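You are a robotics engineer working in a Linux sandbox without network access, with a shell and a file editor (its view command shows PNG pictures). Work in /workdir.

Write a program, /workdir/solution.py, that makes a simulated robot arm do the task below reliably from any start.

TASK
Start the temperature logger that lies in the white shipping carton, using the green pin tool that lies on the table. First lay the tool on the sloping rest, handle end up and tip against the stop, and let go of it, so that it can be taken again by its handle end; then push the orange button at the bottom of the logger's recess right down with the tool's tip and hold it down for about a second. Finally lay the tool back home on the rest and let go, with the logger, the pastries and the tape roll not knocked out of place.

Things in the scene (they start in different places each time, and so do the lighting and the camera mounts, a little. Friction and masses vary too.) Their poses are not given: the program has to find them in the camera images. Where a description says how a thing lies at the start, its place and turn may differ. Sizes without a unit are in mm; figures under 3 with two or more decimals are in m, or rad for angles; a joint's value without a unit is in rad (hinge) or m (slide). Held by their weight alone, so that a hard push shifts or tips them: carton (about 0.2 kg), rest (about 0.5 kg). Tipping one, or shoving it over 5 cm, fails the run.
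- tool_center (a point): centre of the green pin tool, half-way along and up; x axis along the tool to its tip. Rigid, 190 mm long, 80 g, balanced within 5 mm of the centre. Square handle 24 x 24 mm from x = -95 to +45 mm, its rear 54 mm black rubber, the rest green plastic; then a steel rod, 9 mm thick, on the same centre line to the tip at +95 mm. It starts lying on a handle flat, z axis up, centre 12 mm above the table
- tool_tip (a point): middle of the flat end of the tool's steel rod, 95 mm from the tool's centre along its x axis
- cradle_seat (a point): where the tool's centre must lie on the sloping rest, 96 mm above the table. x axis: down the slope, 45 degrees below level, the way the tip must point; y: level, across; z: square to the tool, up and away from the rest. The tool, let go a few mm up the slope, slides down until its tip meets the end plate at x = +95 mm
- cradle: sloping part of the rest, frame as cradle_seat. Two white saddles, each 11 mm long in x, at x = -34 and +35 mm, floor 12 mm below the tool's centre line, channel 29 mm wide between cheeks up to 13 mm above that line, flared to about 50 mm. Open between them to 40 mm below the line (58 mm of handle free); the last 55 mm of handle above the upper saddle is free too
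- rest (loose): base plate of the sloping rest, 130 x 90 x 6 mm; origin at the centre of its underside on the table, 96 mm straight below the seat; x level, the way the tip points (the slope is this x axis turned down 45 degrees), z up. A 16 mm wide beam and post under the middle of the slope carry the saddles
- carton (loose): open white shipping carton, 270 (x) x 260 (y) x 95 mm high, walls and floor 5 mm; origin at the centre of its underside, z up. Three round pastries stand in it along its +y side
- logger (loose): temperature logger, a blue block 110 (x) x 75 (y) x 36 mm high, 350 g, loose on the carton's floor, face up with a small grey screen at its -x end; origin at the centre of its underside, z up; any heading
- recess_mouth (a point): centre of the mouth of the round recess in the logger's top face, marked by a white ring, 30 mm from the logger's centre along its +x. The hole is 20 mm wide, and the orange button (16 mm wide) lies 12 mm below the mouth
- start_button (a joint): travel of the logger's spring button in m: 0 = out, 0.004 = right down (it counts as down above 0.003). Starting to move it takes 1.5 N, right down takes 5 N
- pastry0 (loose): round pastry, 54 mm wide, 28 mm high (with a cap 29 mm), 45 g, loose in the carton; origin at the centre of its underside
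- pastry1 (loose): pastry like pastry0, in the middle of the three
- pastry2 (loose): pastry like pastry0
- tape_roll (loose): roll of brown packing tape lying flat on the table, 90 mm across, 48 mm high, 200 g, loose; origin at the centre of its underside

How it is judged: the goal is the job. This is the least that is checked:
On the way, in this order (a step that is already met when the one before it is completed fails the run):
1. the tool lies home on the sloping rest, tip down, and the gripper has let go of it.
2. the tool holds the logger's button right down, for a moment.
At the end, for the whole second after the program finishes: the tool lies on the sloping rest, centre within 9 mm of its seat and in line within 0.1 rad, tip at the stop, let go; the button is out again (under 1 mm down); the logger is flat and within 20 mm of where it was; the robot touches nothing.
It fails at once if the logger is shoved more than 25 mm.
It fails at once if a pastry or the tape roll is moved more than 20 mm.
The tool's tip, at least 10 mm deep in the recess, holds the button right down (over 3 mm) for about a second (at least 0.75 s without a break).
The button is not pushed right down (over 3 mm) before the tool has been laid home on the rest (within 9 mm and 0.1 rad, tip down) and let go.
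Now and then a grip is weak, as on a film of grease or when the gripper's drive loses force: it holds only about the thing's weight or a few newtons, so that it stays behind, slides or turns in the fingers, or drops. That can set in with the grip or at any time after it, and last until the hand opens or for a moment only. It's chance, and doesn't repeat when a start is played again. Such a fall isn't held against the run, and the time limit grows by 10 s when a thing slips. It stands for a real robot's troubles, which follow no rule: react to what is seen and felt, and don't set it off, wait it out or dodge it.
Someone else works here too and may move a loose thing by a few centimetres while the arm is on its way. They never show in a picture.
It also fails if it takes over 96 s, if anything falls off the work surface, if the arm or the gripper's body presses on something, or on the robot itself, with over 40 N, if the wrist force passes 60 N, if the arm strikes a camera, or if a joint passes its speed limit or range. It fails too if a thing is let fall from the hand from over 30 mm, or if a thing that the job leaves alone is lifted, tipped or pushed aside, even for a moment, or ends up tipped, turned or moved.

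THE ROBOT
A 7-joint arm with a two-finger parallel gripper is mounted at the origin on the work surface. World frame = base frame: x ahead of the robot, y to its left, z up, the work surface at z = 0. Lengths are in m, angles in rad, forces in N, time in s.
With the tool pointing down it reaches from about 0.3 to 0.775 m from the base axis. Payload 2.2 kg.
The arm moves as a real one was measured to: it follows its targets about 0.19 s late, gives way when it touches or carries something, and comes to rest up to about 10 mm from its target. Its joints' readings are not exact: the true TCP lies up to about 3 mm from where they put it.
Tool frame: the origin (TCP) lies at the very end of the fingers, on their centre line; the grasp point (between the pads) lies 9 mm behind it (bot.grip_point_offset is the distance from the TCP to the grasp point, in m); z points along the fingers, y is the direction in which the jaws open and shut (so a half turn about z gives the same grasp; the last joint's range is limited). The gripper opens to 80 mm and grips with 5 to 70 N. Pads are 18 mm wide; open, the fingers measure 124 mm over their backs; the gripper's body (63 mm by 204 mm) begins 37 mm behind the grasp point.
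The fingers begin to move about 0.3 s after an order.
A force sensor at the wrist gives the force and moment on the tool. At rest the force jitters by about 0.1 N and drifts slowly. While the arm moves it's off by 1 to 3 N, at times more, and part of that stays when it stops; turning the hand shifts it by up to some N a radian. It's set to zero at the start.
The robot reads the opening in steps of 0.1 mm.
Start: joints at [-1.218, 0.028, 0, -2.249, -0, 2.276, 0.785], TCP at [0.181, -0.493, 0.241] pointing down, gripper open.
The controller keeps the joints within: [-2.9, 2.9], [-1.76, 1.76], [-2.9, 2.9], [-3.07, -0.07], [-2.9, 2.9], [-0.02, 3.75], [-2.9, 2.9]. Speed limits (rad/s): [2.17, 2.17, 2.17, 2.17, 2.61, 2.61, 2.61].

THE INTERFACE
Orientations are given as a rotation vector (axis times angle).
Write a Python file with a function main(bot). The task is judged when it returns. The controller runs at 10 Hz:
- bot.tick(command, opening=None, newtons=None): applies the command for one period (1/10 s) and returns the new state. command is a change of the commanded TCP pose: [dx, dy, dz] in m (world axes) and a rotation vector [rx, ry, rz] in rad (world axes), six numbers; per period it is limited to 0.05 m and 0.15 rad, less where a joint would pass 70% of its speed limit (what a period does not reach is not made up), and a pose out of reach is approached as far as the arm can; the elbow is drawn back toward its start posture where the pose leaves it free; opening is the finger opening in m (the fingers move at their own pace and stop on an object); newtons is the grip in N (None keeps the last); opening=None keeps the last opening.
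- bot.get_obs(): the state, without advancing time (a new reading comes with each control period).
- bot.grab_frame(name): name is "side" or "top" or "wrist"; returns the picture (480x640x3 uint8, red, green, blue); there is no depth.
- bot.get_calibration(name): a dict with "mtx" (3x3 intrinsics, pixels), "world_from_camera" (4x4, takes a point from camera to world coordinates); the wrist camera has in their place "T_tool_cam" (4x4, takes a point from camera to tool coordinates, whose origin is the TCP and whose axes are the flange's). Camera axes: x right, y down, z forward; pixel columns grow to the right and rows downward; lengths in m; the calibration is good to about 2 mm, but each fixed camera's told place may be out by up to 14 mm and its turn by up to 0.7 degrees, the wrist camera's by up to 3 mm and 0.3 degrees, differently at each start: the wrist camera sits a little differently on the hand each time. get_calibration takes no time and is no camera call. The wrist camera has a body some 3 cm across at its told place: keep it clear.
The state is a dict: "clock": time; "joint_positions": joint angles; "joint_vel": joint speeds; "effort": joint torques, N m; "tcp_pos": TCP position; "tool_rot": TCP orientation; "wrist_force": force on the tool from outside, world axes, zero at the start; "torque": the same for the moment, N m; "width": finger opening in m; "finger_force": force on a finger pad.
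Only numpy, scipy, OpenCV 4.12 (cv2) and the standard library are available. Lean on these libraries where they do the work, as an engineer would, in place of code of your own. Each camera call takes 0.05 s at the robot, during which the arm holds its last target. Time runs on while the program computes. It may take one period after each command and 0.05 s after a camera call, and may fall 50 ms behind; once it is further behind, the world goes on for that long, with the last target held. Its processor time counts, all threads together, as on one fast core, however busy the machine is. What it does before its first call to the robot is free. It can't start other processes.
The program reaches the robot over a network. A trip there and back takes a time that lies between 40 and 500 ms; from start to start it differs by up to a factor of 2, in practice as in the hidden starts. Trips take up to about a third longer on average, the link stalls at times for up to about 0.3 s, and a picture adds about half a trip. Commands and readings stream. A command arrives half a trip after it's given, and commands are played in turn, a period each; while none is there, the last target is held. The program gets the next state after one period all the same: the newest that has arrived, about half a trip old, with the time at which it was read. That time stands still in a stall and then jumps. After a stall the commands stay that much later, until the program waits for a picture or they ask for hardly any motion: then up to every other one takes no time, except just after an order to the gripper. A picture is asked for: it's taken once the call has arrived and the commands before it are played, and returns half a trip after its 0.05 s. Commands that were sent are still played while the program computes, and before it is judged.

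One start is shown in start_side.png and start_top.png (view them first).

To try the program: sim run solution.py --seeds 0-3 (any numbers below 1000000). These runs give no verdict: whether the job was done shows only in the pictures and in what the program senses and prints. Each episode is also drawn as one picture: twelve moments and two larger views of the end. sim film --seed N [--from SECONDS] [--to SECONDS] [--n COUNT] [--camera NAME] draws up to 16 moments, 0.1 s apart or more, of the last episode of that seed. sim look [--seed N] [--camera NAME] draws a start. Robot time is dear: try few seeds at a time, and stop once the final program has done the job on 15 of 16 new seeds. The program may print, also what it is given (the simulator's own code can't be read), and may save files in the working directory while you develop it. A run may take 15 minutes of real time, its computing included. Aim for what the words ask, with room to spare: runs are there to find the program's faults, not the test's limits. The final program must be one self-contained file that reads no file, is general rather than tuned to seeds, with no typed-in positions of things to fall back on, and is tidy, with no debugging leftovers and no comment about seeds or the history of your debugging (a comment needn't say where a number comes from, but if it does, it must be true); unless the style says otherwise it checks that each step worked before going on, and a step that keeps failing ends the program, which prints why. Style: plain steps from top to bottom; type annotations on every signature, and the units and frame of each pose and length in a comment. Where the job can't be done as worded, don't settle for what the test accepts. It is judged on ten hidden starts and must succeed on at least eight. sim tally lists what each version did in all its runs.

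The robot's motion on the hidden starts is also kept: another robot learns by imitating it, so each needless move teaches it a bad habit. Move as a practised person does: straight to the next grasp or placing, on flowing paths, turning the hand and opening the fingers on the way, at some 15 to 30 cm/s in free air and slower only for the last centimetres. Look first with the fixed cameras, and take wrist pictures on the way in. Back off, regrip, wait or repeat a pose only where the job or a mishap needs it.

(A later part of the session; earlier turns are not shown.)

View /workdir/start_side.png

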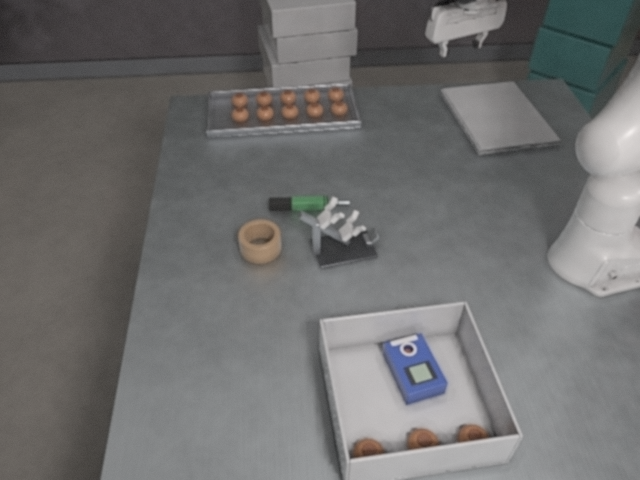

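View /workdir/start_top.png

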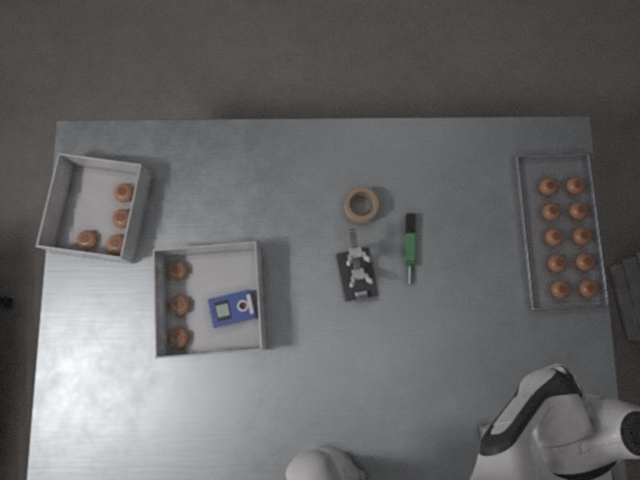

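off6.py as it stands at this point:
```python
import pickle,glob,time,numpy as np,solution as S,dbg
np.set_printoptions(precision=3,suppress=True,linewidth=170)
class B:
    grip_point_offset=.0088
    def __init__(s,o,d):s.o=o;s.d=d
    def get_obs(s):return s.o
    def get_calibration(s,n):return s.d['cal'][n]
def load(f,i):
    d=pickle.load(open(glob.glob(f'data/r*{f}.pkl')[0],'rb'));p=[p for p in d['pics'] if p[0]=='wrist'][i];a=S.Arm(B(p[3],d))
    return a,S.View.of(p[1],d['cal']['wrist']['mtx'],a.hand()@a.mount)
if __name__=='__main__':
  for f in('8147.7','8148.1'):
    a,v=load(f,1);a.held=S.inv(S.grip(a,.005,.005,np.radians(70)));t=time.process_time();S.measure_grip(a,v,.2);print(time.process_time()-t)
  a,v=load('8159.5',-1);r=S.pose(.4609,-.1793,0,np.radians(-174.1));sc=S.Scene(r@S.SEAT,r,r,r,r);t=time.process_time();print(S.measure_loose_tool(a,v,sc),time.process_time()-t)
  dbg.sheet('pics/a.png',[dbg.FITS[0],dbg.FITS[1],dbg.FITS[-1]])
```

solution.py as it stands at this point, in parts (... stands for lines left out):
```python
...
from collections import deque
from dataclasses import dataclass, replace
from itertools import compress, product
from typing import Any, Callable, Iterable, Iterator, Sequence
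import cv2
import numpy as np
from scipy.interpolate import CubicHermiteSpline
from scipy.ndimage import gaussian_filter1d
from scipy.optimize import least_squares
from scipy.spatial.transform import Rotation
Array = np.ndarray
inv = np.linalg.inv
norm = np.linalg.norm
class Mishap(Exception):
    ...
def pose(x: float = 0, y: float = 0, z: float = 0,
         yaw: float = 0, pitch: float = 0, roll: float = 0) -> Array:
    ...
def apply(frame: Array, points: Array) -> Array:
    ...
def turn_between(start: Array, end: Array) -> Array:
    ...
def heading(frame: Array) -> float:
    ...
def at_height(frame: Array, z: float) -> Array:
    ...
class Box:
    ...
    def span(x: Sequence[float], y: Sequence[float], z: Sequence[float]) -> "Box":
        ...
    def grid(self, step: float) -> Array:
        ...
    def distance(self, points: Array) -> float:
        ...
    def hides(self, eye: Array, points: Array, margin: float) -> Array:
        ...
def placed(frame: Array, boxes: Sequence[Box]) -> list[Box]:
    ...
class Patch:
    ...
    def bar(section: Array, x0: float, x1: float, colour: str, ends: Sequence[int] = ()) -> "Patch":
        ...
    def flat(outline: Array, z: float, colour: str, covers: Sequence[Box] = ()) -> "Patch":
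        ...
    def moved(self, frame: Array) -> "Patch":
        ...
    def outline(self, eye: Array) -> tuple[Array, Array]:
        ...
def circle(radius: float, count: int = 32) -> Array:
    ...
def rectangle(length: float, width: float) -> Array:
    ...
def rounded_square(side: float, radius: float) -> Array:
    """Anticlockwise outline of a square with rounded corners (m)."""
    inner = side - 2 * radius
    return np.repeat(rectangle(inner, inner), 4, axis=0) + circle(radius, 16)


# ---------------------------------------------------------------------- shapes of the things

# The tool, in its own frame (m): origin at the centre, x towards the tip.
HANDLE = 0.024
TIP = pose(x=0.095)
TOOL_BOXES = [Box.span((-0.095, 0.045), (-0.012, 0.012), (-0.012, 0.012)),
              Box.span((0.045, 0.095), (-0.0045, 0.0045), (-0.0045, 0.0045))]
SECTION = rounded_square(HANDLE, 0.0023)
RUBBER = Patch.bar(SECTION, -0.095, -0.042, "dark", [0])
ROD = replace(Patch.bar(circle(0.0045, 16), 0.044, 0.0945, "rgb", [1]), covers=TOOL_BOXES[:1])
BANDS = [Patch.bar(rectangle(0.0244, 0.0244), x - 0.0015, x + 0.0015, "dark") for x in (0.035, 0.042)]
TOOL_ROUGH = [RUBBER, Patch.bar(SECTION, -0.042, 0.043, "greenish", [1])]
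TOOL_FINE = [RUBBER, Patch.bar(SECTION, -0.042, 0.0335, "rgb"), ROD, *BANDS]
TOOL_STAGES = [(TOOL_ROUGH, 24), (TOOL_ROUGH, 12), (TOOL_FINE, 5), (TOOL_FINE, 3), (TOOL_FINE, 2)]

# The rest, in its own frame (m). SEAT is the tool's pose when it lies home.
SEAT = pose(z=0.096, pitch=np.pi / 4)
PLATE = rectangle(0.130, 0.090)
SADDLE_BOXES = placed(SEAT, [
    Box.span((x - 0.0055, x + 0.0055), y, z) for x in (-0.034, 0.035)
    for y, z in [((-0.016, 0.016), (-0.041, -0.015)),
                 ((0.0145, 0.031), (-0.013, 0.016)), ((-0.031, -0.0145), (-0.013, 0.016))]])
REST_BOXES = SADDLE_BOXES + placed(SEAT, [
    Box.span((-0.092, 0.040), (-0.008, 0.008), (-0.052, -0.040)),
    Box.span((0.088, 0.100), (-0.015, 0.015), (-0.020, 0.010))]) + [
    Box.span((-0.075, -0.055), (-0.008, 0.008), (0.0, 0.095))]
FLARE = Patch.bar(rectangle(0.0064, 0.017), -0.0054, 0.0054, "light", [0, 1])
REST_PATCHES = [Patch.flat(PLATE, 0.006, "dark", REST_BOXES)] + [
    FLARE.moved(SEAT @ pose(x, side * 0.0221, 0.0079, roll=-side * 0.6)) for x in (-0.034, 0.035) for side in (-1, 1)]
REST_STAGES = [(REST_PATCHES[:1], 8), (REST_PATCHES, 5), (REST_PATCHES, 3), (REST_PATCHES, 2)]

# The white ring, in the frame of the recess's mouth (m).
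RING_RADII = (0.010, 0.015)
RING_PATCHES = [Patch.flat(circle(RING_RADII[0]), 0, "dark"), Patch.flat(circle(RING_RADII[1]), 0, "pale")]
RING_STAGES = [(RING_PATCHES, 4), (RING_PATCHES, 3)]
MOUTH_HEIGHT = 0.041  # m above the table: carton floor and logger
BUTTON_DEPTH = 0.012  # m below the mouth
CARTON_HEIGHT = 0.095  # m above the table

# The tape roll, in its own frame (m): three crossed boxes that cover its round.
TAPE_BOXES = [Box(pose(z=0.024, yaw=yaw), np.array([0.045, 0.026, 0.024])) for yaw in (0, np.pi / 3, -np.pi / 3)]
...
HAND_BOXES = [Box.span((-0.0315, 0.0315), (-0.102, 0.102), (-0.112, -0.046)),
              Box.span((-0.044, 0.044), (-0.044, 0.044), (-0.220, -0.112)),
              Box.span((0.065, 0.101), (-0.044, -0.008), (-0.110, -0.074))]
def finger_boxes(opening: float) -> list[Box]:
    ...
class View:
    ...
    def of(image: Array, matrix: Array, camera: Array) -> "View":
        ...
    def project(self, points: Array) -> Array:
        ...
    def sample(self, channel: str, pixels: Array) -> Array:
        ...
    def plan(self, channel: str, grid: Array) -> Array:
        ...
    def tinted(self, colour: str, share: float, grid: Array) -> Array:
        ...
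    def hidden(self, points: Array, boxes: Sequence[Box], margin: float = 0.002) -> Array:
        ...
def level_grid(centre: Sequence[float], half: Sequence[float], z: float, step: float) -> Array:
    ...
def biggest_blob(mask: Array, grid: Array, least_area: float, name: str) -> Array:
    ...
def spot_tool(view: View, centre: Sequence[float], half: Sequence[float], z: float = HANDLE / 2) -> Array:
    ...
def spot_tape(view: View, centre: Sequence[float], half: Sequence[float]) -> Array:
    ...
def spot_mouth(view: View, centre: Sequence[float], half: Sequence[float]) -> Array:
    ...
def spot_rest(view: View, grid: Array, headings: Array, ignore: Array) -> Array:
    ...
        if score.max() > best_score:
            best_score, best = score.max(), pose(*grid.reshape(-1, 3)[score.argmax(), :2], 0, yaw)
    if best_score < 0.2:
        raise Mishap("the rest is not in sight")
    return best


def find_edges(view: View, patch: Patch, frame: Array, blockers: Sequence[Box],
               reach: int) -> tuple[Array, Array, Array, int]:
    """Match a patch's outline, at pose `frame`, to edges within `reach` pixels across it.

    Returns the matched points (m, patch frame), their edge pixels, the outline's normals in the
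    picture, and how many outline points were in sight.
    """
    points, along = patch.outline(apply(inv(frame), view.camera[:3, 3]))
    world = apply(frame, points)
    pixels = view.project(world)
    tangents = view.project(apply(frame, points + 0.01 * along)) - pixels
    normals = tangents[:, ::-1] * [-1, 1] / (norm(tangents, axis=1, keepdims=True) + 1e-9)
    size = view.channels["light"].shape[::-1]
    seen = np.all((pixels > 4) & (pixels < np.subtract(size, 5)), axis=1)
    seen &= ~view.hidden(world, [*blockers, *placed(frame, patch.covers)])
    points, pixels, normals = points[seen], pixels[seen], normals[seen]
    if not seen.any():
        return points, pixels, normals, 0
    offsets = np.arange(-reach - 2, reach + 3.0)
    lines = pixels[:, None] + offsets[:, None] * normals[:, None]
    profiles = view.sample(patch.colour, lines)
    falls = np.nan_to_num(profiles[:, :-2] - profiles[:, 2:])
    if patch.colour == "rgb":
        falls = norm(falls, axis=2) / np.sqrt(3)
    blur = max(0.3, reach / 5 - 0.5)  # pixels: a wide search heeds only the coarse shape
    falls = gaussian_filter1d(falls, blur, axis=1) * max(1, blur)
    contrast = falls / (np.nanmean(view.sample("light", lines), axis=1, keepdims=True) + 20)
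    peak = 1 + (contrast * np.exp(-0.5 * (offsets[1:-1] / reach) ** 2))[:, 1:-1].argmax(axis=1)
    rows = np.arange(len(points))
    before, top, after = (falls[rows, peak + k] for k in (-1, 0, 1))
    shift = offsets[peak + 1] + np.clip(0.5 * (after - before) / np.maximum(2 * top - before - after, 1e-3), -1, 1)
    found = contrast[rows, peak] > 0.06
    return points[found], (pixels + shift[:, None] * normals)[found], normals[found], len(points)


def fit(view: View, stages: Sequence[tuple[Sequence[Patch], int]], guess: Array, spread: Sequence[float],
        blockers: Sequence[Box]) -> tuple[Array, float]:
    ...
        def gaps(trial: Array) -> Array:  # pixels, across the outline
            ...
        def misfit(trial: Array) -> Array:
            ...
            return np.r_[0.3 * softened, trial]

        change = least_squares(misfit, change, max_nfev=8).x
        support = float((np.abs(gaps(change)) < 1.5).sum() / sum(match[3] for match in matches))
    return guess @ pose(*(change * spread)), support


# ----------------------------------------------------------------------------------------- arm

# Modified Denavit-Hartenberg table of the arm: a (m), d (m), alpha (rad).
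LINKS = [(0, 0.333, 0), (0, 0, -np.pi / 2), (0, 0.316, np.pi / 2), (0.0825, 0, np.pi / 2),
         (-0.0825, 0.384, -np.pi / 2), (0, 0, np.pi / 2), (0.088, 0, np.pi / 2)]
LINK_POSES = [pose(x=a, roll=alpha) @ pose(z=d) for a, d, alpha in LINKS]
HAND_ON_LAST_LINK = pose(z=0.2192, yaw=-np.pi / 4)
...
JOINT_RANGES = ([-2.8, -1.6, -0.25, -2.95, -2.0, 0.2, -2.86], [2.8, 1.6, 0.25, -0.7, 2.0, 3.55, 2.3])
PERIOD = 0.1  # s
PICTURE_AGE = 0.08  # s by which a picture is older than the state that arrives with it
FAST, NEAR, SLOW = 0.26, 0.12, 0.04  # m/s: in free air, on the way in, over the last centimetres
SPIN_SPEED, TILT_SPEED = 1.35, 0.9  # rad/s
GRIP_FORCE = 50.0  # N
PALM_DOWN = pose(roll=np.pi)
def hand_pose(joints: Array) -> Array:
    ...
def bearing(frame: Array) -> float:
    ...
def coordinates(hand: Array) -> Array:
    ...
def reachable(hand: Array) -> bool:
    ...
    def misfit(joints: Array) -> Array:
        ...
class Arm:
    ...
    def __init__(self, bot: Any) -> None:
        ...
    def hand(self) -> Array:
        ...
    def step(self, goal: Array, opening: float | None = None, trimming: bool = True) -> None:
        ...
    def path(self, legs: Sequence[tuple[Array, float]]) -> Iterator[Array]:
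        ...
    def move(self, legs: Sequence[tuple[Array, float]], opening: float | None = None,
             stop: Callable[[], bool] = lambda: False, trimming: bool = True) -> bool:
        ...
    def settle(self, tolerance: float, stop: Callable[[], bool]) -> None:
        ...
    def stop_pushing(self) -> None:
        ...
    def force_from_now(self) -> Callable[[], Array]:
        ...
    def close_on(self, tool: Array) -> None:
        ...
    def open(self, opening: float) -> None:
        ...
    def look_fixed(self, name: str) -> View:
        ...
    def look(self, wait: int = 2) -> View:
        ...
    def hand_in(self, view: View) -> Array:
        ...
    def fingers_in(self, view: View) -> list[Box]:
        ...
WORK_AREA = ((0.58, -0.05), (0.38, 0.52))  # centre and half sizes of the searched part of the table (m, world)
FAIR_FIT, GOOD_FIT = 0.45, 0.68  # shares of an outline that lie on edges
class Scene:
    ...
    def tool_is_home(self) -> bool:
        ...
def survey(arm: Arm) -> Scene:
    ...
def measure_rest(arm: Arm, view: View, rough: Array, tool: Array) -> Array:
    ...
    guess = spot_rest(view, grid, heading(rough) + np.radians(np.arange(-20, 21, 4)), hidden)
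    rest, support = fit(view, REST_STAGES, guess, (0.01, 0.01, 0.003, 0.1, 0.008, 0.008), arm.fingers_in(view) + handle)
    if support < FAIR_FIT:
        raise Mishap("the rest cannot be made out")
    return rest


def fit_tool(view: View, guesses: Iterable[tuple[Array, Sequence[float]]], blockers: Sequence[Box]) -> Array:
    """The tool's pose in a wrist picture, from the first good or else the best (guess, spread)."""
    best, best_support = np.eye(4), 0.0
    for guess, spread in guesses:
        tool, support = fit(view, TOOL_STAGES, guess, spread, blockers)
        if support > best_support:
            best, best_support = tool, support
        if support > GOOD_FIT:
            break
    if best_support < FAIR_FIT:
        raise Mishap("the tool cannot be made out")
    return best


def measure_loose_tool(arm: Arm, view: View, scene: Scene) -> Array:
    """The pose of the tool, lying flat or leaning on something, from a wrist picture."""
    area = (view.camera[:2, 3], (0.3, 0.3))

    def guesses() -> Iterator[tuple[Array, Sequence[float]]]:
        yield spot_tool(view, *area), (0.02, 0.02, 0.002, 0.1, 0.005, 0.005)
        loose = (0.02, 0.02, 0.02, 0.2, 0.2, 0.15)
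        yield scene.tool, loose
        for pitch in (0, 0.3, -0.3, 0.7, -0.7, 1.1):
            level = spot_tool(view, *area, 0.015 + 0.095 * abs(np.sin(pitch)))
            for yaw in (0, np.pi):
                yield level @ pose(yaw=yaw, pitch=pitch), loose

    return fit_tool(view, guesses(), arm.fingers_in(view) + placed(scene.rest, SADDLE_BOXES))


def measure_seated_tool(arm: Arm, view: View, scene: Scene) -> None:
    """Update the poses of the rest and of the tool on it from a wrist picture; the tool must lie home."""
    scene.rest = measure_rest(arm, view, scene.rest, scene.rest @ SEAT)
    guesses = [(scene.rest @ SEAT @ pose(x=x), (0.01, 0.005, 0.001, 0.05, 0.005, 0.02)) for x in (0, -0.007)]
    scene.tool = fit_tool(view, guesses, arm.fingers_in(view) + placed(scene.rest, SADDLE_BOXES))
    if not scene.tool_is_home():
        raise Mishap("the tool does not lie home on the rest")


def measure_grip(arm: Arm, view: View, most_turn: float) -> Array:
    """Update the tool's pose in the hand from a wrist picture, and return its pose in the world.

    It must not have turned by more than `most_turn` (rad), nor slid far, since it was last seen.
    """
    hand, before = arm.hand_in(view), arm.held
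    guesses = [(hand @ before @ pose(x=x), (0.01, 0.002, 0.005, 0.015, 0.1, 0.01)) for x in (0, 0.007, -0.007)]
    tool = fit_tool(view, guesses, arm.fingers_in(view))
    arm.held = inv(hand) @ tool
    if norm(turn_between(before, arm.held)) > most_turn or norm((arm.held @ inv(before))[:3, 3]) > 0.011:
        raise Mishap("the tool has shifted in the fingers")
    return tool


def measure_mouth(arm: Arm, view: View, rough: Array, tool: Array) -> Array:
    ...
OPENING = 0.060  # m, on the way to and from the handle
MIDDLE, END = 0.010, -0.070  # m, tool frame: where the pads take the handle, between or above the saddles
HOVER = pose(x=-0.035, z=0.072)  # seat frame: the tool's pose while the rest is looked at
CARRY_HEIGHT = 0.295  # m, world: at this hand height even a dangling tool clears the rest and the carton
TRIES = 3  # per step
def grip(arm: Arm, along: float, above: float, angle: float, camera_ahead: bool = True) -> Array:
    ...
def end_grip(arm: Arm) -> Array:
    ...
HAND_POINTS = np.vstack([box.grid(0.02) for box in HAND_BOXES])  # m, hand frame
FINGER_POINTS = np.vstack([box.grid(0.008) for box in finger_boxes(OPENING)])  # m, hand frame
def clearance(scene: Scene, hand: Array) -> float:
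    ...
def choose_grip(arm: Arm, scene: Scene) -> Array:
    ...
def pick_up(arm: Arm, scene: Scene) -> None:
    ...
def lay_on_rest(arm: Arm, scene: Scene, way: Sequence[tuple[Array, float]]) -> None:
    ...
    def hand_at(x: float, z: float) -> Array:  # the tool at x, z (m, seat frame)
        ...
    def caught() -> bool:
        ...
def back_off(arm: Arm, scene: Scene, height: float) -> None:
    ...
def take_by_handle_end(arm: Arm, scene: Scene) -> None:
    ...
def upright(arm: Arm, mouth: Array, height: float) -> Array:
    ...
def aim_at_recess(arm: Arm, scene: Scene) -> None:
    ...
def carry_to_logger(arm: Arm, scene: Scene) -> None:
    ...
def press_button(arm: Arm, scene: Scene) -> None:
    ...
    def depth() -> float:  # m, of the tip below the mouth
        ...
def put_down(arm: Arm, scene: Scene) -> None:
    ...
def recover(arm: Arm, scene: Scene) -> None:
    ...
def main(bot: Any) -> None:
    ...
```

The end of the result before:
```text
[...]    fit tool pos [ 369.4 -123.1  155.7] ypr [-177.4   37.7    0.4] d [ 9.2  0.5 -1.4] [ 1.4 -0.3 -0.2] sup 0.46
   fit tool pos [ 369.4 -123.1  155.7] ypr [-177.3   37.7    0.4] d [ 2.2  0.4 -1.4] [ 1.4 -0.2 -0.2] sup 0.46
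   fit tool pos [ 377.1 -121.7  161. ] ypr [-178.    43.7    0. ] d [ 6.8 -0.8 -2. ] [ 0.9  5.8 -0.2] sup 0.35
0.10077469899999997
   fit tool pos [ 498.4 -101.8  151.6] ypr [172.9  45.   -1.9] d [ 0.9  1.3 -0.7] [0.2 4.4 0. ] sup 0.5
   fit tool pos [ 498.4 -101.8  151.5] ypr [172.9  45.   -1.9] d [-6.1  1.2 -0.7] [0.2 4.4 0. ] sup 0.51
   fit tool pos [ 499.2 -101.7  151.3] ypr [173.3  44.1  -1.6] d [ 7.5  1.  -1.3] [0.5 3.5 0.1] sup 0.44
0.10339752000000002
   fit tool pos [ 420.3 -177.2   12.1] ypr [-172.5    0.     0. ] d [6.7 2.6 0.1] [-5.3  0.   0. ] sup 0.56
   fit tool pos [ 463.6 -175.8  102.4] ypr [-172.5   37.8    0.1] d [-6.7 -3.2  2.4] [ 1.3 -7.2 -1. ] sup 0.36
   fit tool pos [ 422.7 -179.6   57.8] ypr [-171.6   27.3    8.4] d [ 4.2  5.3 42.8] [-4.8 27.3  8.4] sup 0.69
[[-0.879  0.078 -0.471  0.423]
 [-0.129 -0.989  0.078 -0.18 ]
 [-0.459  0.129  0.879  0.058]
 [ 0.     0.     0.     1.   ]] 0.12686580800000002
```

```bash
cd /workdir; cat > off7.py <<'E'
from off6 import *
import cv2
ims=[]
def z(k,x,y,w,h,f):
    im=cv2.resize(dbg.FITS[k][0][y:y+h,x:x+w,::-1],None,fx=f,fy=f,interpolation=cv2.INTER_CUBIC);im=(255*(im/255.)**.7).astype(np.uint8)
    for u in dbg.FITS[k][1]: cv2.circle(im,tuple(np.round((u-[x,y]+.5)*f-.5).astype(int)),2,(0,0,255),-1)
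    ims.append(im)
for f in('8147.7','8148.1'):
    dbg.FITS.clear();a,v=load(f,1);a.held=S.inv(S.grip(a,.005,.005,np.radians(70)))
    try:S.measure_grip(a,v,.2)
    except S.Mishap:pass
    z(0,330,60,140,340,3)
a,v=load('8159.5',-1);r=S.pose(.4609,-.1793,0,np.radians(-174.1));sc=S.Scene(r@S.SEAT,r,r,r,r);S.measure_loose_tool(a,v,sc);z(-1,300,100,160,340,3)
cv2.imwrite('pics/a.png',np.hstack(ims))
E
python3 off7.py
```

View /workdir/pics/a.png

```text
   fit tool pos [ 369.4 -123.1  155.7] ypr [-177.4   37.7    0.4] d [ 9.2  0.5 -1.4] [ 1.4 -0.3 -0.2] sup 0.46
   fit tool pos [ 369.4 -123.1  155.7] ypr [-177.3   37.7    0.4] d [ 2.2  0.4 -1.4] [ 1.4 -0.2 -0.2] sup 0.46
   fit tool pos [ 377.1 -121.7  161. ] ypr [-178.    43.7    0. ] d [ 6.8 -0.8 -2. ] [ 0.9  5.8 -0.2] sup 0.35
   fit tool pos [ 498.4 -101.8  151.6] ypr [172.9  45.   -1.9] d [ 0.9  1.3 -0.7] [0.2 4.4 0. ] sup 0.5
   fit tool pos [ 498.4 -101.8  151.5] ypr [172.9  45.   -1.9] d [-6.1  1.2 -0.7] [0.2 4.4 0. ] sup 0.51
   fit tool pos [ 499.2 -101.7  151.3] ypr [173.3  44.1  -1.6] d [ 7.5  1.  -1.3] [0.5 3.5 0.1] sup 0.44
   fit tool pos [ 420.3 -177.2   12.1] ypr [-172.5    0.     0. ] d [6.7 2.6 0.1] [-5.3  0.   0. ] sup 0.56
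   fit tool pos [ 463.6 -175.8  102.4] ypr [-172.5   37.8    0.1] d [-6.7 -3.2  2.4] [ 1.3 -7.2 -1. ] sup 0.36
   fit tool pos [ 422.7 -179.6   57.8] ypr [-171.6   27.3    8.4] d [ 4.2  5.3 42.8] [-4.8 27.3  8.4] sup 0.69
```

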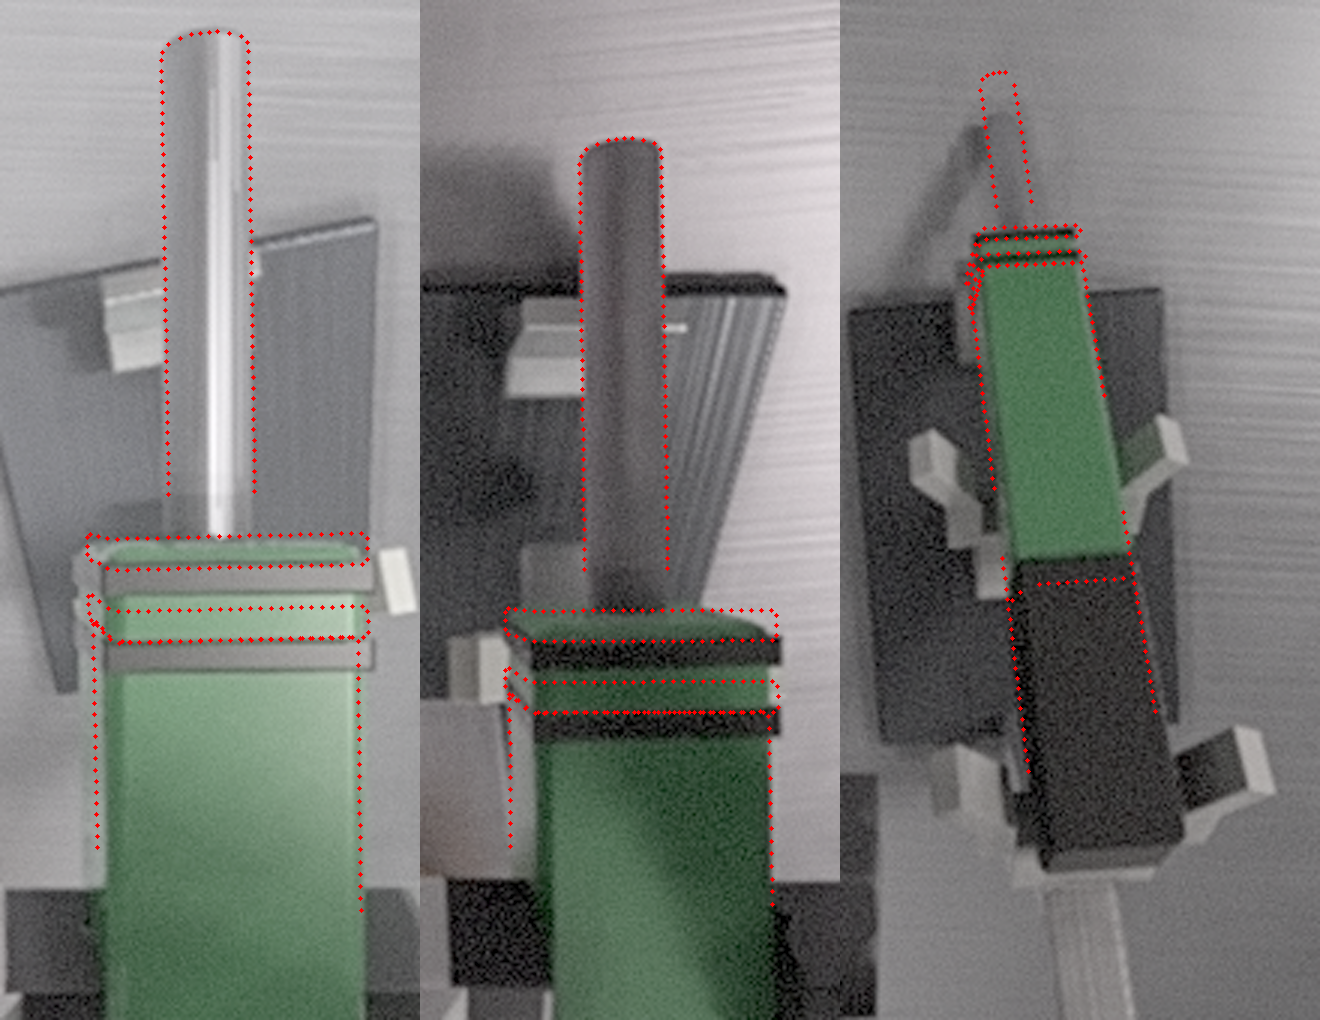

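```bash
cd /workdir; python3 - <<'E'
s=open('solution.py').read()
s=s.replace('Patch.bar(SECTION, -0.042, 0.043, "greenish", [1])','Patch.bar(SECTION, -0.042, 0.044, "greenish", [1])')
a=s.index('TOOL_STAGES = ');b=s.index('\n',a)
s=s[:a]+'TOOL_STAGES = [(TOOL_ROUGH, 0.014), (TOOL_ROUGH, 0.007), (TOOL_ROUGH + BANDS, 0.0035),\n               (TOOL_FINE, 0.002), (TOOL_FINE, 0.001)]'+s[b:]
s=s.replace("[(REST_PATCHES[:1], 8), (REST_PATCHES, 5), (REST_PATCHES, 3), (REST_PATCHES, 2)]","[(REST_PATCHES[:1], 0.007), (REST_PATCHES, 0.004), (REST_PATCHES, 0.0025), (REST_PATCHES, 0.0015)]")
s=s.replace("[(RING_PATCHES, 4), (RING_PATCHES, 3)]","[(RING_PATCHES, 0.003), (RING_PATCHES, 0.002)]")
a=s.index('def find_edges');b=s.index('# ----------------------------------------------------------------------------------------- arm')
s=s[:a]+'''def find_edges(view: View, patch: Patch, frame: Array, blockers: Sequence[Box], reach: int) -> tuple[Array, ...]:
    """Match a patch's outline, at pose `frame`, to edges within `reach` pixels across it.

    For each outline point in sight, returns the point (m, patch frame), its edge pixel, the
    outline's normal in the picture, whether an edge was found, and whether the outline runs along x.
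    """
    points, along = patch.outline(apply(inv(frame), view.camera[:3, 3]))
    world = apply(frame, points)
    pixels = view.project(world)
    size = view.channels["light"].shape[::-1]
    seen = np.all((pixels > 4) & (pixels < np.subtract(size, 5)), axis=1)
    seen &= ~view.hidden(world, [*blockers, *placed(frame, patch.covers)])
    points, along, pixels = points[seen], along[seen], pixels[seen]
    lengthwise = np.abs(along[:, 0]) > 0.7 * norm(along, axis=1)
    if not seen.any():
        return points, pixels, pixels, lengthwise, lengthwise
    tangents = view.project(apply(frame, points + 0.01 * along)) - pixels
    normals = tangents[:, ::-1] * [-1, 1] / (norm(tangents, axis=1, keepdims=True) + 1e-9)

    offsets = np.arange(-reach - 2, reach + 3.0)
    lines = pixels[:, None] + offsets[:, None] * normals[:, None]
    profiles = view.sample(patch.colour, lines)
    falls = np.nan_to_num(profiles[:, :-2] - profiles[:, 2:])
    if patch.colour == "rgb":
        falls = norm(falls, axis=2) / np.sqrt(3)
    blur = max(0.3, reach / 5 - 0.5)  # pixels: a wide search heeds only the coarse shape
    falls = gaussian_filter1d(falls, blur, axis=1) * max(1, blur)
    peak = 1 + (falls * np.exp(-0.5 * (offsets[1:-1] / reach) ** 2))[:, 1:-1].argmax(axis=1)
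    before, top, after = (falls[np.arange(len(points)), peak + k] for k in (-1, 0, 1))
    shift = offsets[peak + 1] + np.clip(0.5 * (after - before) / np.maximum(2 * top - before - after, 1e-3), -1, 1)
    found = top > 0.05 * (np.nanmean(view.sample("light", lines), axis=1) + 20)
    return points, pixels + shift[:, None] * normals, normals, found, lengthwise


def fit(view: View, stages: Sequence[tuple[Sequence[Patch], float]], guess: Array, spread: Sequence[float],
        blockers: Sequence[Box]) -> tuple[Array, float]:
    """Refine a pose so that outlines lie on the picture's edges, in (patches, reach in m) stages.

    `spread` says how far the guess may be out: x, y, z (m), yaw, pitch, roll (rad), in its own
    frame. Returns the pose and its support: the share of the outline that lies on edges, taking
    the worse of its lengthwise and crosswise parts.
    """
    pixels_per_metre = view.matrix[0, 0] / norm(guess[:3, 3] - view.camera[:3, 3])
    change = np.zeros(6)  # in units of the spread
    for patches, metres in stages:
        reach = int(np.clip(round(metres * pixels_per_metre), 2, 50))
        matches = [find_edges(view, patch, guess @ pose(*(change * spread)), blockers, reach) for patch in patches]
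        points, pixels, normals, found, lengthwise = map(np.concatenate, zip(*matches))
        if found.sum() < 12:
            return guess, 0.0

        def gaps(trial: Array) -> Array:  # pixels, across the outline
            return ((view.project(apply(guess @ pose(*(trial * spread)), points)) - pixels) * normals).sum(axis=1)

        def misfit(trial: Array) -> Array:
            softened = np.arcsinh(gaps(trial)[found] / max(0.7, reach / 6))  # stray edges count for little
            return np.r_[0.3 * softened, trial]

        change = least_squares(misfit, change, max_nfev=8).x
    on_edge = found & (np.abs(gaps(change)) < 1.5)
    support = min(on_edge[part].sum() / max(part.sum(), 6) for part in (lengthwise, ~lengthwise))
    return guess @ pose(*(change * spread)), float(support)


'''+s[b:]
a=s.index('def fit_tool');b=s.index('def measure_seated_tool')
s=s[:a]+'''def fit_tool(view: View, guesses: Iterable[tuple[Array, Sequence[float]]], blockers: Sequence[Box]) -> Array:
    """The tool's pose in a wrist picture, from the first (guess, spread) if that fits well, else from the best."""
    fits = []
    for guess, spread in guesses:
        fits.append(fit(view, TOOL_STAGES, guess, spread, blockers))
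        if fits[0][1] > GOOD_FIT:
            break
    tool, support = max(fits, key=lambda entry: entry[1])
    if support < FAIR_FIT:
        raise Mishap("the tool cannot be made out")
    return tool


'''+s[s.index('def measure_loose_tool'):]
s=s.replace("for x in (0, 0.007, -0.007)]","for x in (0, 0.012, -0.012)]")
open('solution.py','w').write(s)
E
cat > off8.py <<'E'
from off6 import *
# replay every saved in-hand picture from perturbed priors
rng=np.random.default_rng(0);import io,contextlib
for f,idx in [('7792.2',[(1,60),(3,30),(5,30)]),('8147.7',[(1,70)]),('8148.1',[(1,70)]),('8159.5',[(1,60),(3,30),(5,30)]),('8161.3',[(1,60),(3,30),(5,30)])]:
  for i,b in idx:
    a,v=load(f,i);R=[]
    for k in range(6):
        g=S.grip(a,(.005 if b>30 else -.07)+rng.normal()*.003,(.005 if b>30 else 0)+rng.normal()*.003,np.radians(b+rng.normal()*2))
        T,s=dbg._fit(v,S.TOOL_STAGES,a.hand()@S.inv(g),(0.01, 0.002, 0.005, 0.015, 0.1, 0.01),a.fingers_in(v));h=S.inv(a.hand())@T
        R.append(np.r_[(h@S.TIP)[:3,3]*1e3,np.degrees(np.arctan2(h[0,0],h[2,0])),s])
    R=np.array(R);print(f,i,np.median(R,0).round(1),np.ptp(R,axis=0).round(1),R[:,4].round(2))
for f in ['7792.2','8147.7','8148.1','8159.5','8161.3']:
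    a,v=load(f,0);r=S.pose(.4,.3);S.measure_loose_tool(a,v,S.Scene(r,r,r,r,r))
E
python3 off8.py; python3 off7.py
```

View /workdir/pics/a.png

```text
7792.2 1 [76.7 -1.9 39.8 59.4  0.7] [0.2 0.  0.3 0.1 0. ] [0.71 0.72 0.74 0.72 0.73 0.72]
7792.2 3 [ 87.6   3.1 133.1  30.3   0.7] [0.1 0.  0.2 0.1 0. ] [0.74 0.73 0.75 0.76 0.73 0.74]
7792.2 5 [ 88.1   1.1 132.3  31.1   0.8] [0.1 0.  0.2 0.1 0. ] [0.82 0.8  0.82 0.82 0.82 0.81]
8147.7 1 [90.7 -3.7 24.8 69.1  0.7] [0.8 0.3 1.4 1.  0. ] [0.72 0.74 0.74 0.72 0.73 0.73]
8148.1 1 [80.9 -2.6 29.3 69.7  0.8] [1.1 0.4 1.8 1.1 0. ] [0.79 0.79 0.82 0.77 0.78 0.78]
8159.5 1 [73.1  0.  37.8 59.8  0.9] [0.  0.1 0.1 0.4 0. ] [0.86 0.85 0.86 0.85 0.86 0.86]
8159.5 3 [ 83.9   2.4 130.5  30.2   0.8] [0.1 0.  0.1 0.1 0. ] [0.84 0.84 0.84 0.83 0.84 0.84]
8159.5 5 [ 83.7   2.9 131.   30.3   0.8] [0.1 0.1 0.2 0.1 0. ] [0.82 0.83 0.82 0.82 0.82 0.82]
8161.3 1 [72.5 -3.4 38.1 57.8  0.8] [2.5 0.7 2.9 2.9 0.1] [0.83 0.88 0.85 0.83 0.85 0.82]
8161.3 3 [ 89.    3.3 132.3  31.7   0.8] [0.1 0.  0.3 0.1 0. ] [0.79 0.79 0.77 0.79 0.78 0.78]
8161.3 5 [ 89.3   1.9 130.9  32.1   0.8] [0.1 0.  0.1 0.1 0. ] [0.78 0.8  0.79 0.8  0.79 0.8 ]
   fit tool pos [ 490.  -245.4   11.8] ypr [-175.5    0.1    0. ] d [ 0.5  0.3 -0.2] [-0.   0.1  0. ] sup 0.75
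   fit tool pos [ 570.2 -339.7    8.4] ypr [97.2 -0.   0. ] d [ 0.4  0.1 -3.6] [-0.2 -0.   0. ] sup 0.7
   fit tool pos [ 603.1 -263.5   10.7] ypr [169.    0.1   0. ] d [ 0.8 -0.9 -1.3] [0.4 0.1 0. ] sup 0.87
   fit tool pos [ 623.8 -243.4   10.6] ypr [-155.4    0.1    0. ] d [ 0.1  0.6 -1.4] [0.3 0.1 0. ] sup 0.72
   fit tool pos [ 534.2 -243.2    8.1] ypr [168.3   0.1  -0. ] d [ 0.6 -0.9 -3.9] [-0.9  0.1 -0. ] sup 0.73
   fit tool pos [ 366.8 -125.8  163.1] ypr [-178.6   39.     0. ] d [6.7 3.  6.1] [0.4 1.  0.2] sup 0.74
   fit tool pos [ 501.2 -101.4  151.2] ypr [174.5  40.9  -0.7] d [-0.9  0.6 -2.7] [1.3 0.2 0.1] sup 0.79
   fit tool pos [ 420.3 -177.4   12.2] ypr [-172.4    0.     0. ] d [6.7 2.9 0.2] [-5.1  0.   0. ] sup 0.42
   fit tool pos [ 461.  -175.    89.2] ypr [-172.6   37.9    3.4] d [ 4.5 -4.3 -5.2] [ 1.2 -7.1  2.3] sup 0.22
   fit tool pos [ 422.2 -177.1   26.4] ypr [-172.6   16.3    7.4] d [ 4.1  2.7 11.4] [-5.8 16.3  7.4] sup 0.47
   fit tool pos [ 428.3 -174.2   28.3] ypr [11.3 -2.1 -4. ] d [ 2.5 -1.3 13.3] [-1.9 -2.1 -4. ] sup 0.54
   fit tool pos [ 420.5 -180.5   63.7] ypr [-173.4   39.3    1.4] d [-3.5  3.1 20.5] [-5.4 22.2  3.4] sup 0.73
   fit tool pos [ 419.3 -177.8   42.3] ypr [12.3 12.8  1.4] d [-2.9 -0.2 -1.7] [-0.8 -4.4  1.7] sup 0.43
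   fit tool pos [ 424. -180.   52.] ypr [-170.8  -13.4    0.8] d [1.9 3.4 8.7] [-3.8  3.7 -0.4] sup 0.35
   fit tool pos [ 423.  -177.2   43.9] ypr [  7.9 -30.1  -3. ] d [ 0.7 -0.5  0.6] [ -4.6 -13.   -4.5] sup 0.38
   fit tool pos [ 420.3 -181.    67.6] ypr [-173.4   40.7    0.1] d [ 4.4  0.2 -7.5] [-4.7  0.8  4.1] sup 0.74
   fit tool pos [ 410.4 -183.7   67.5] ypr [13.1 35.1  2. ] d [ -1.1  -0.6 -12.2] [ 0.2 -5.   1.8] sup 0.33
   fit tool pos [ 425.7 -181.9   72.1] ypr [-169.   -30.2    2.1] d [-7.7  2.3  1. ] [-1.6  9.9  0.9] sup 0.25
   fit tool pos [ 416.3 -179.6   53.8] ypr [  6.4 -51.   -1.9] d [-16.1   2.  -15.8] [ -4.1 -11.1  -6.1] sup 0.26
   fit tool pos [ 417.5 -182.2   76.3] ypr [-173.4   50.4   -0.3] d [ 19.9  -1.3 -12.3] [ -4.1 -12.4   5.4] sup 0.6
   fit tool pos [ 426.5 -181.1   96. ] ypr [15.9 61.5  6.7] d [8.2 0.4 8.1] [ 1.4 -1.4  4. ] sup 0.27
```

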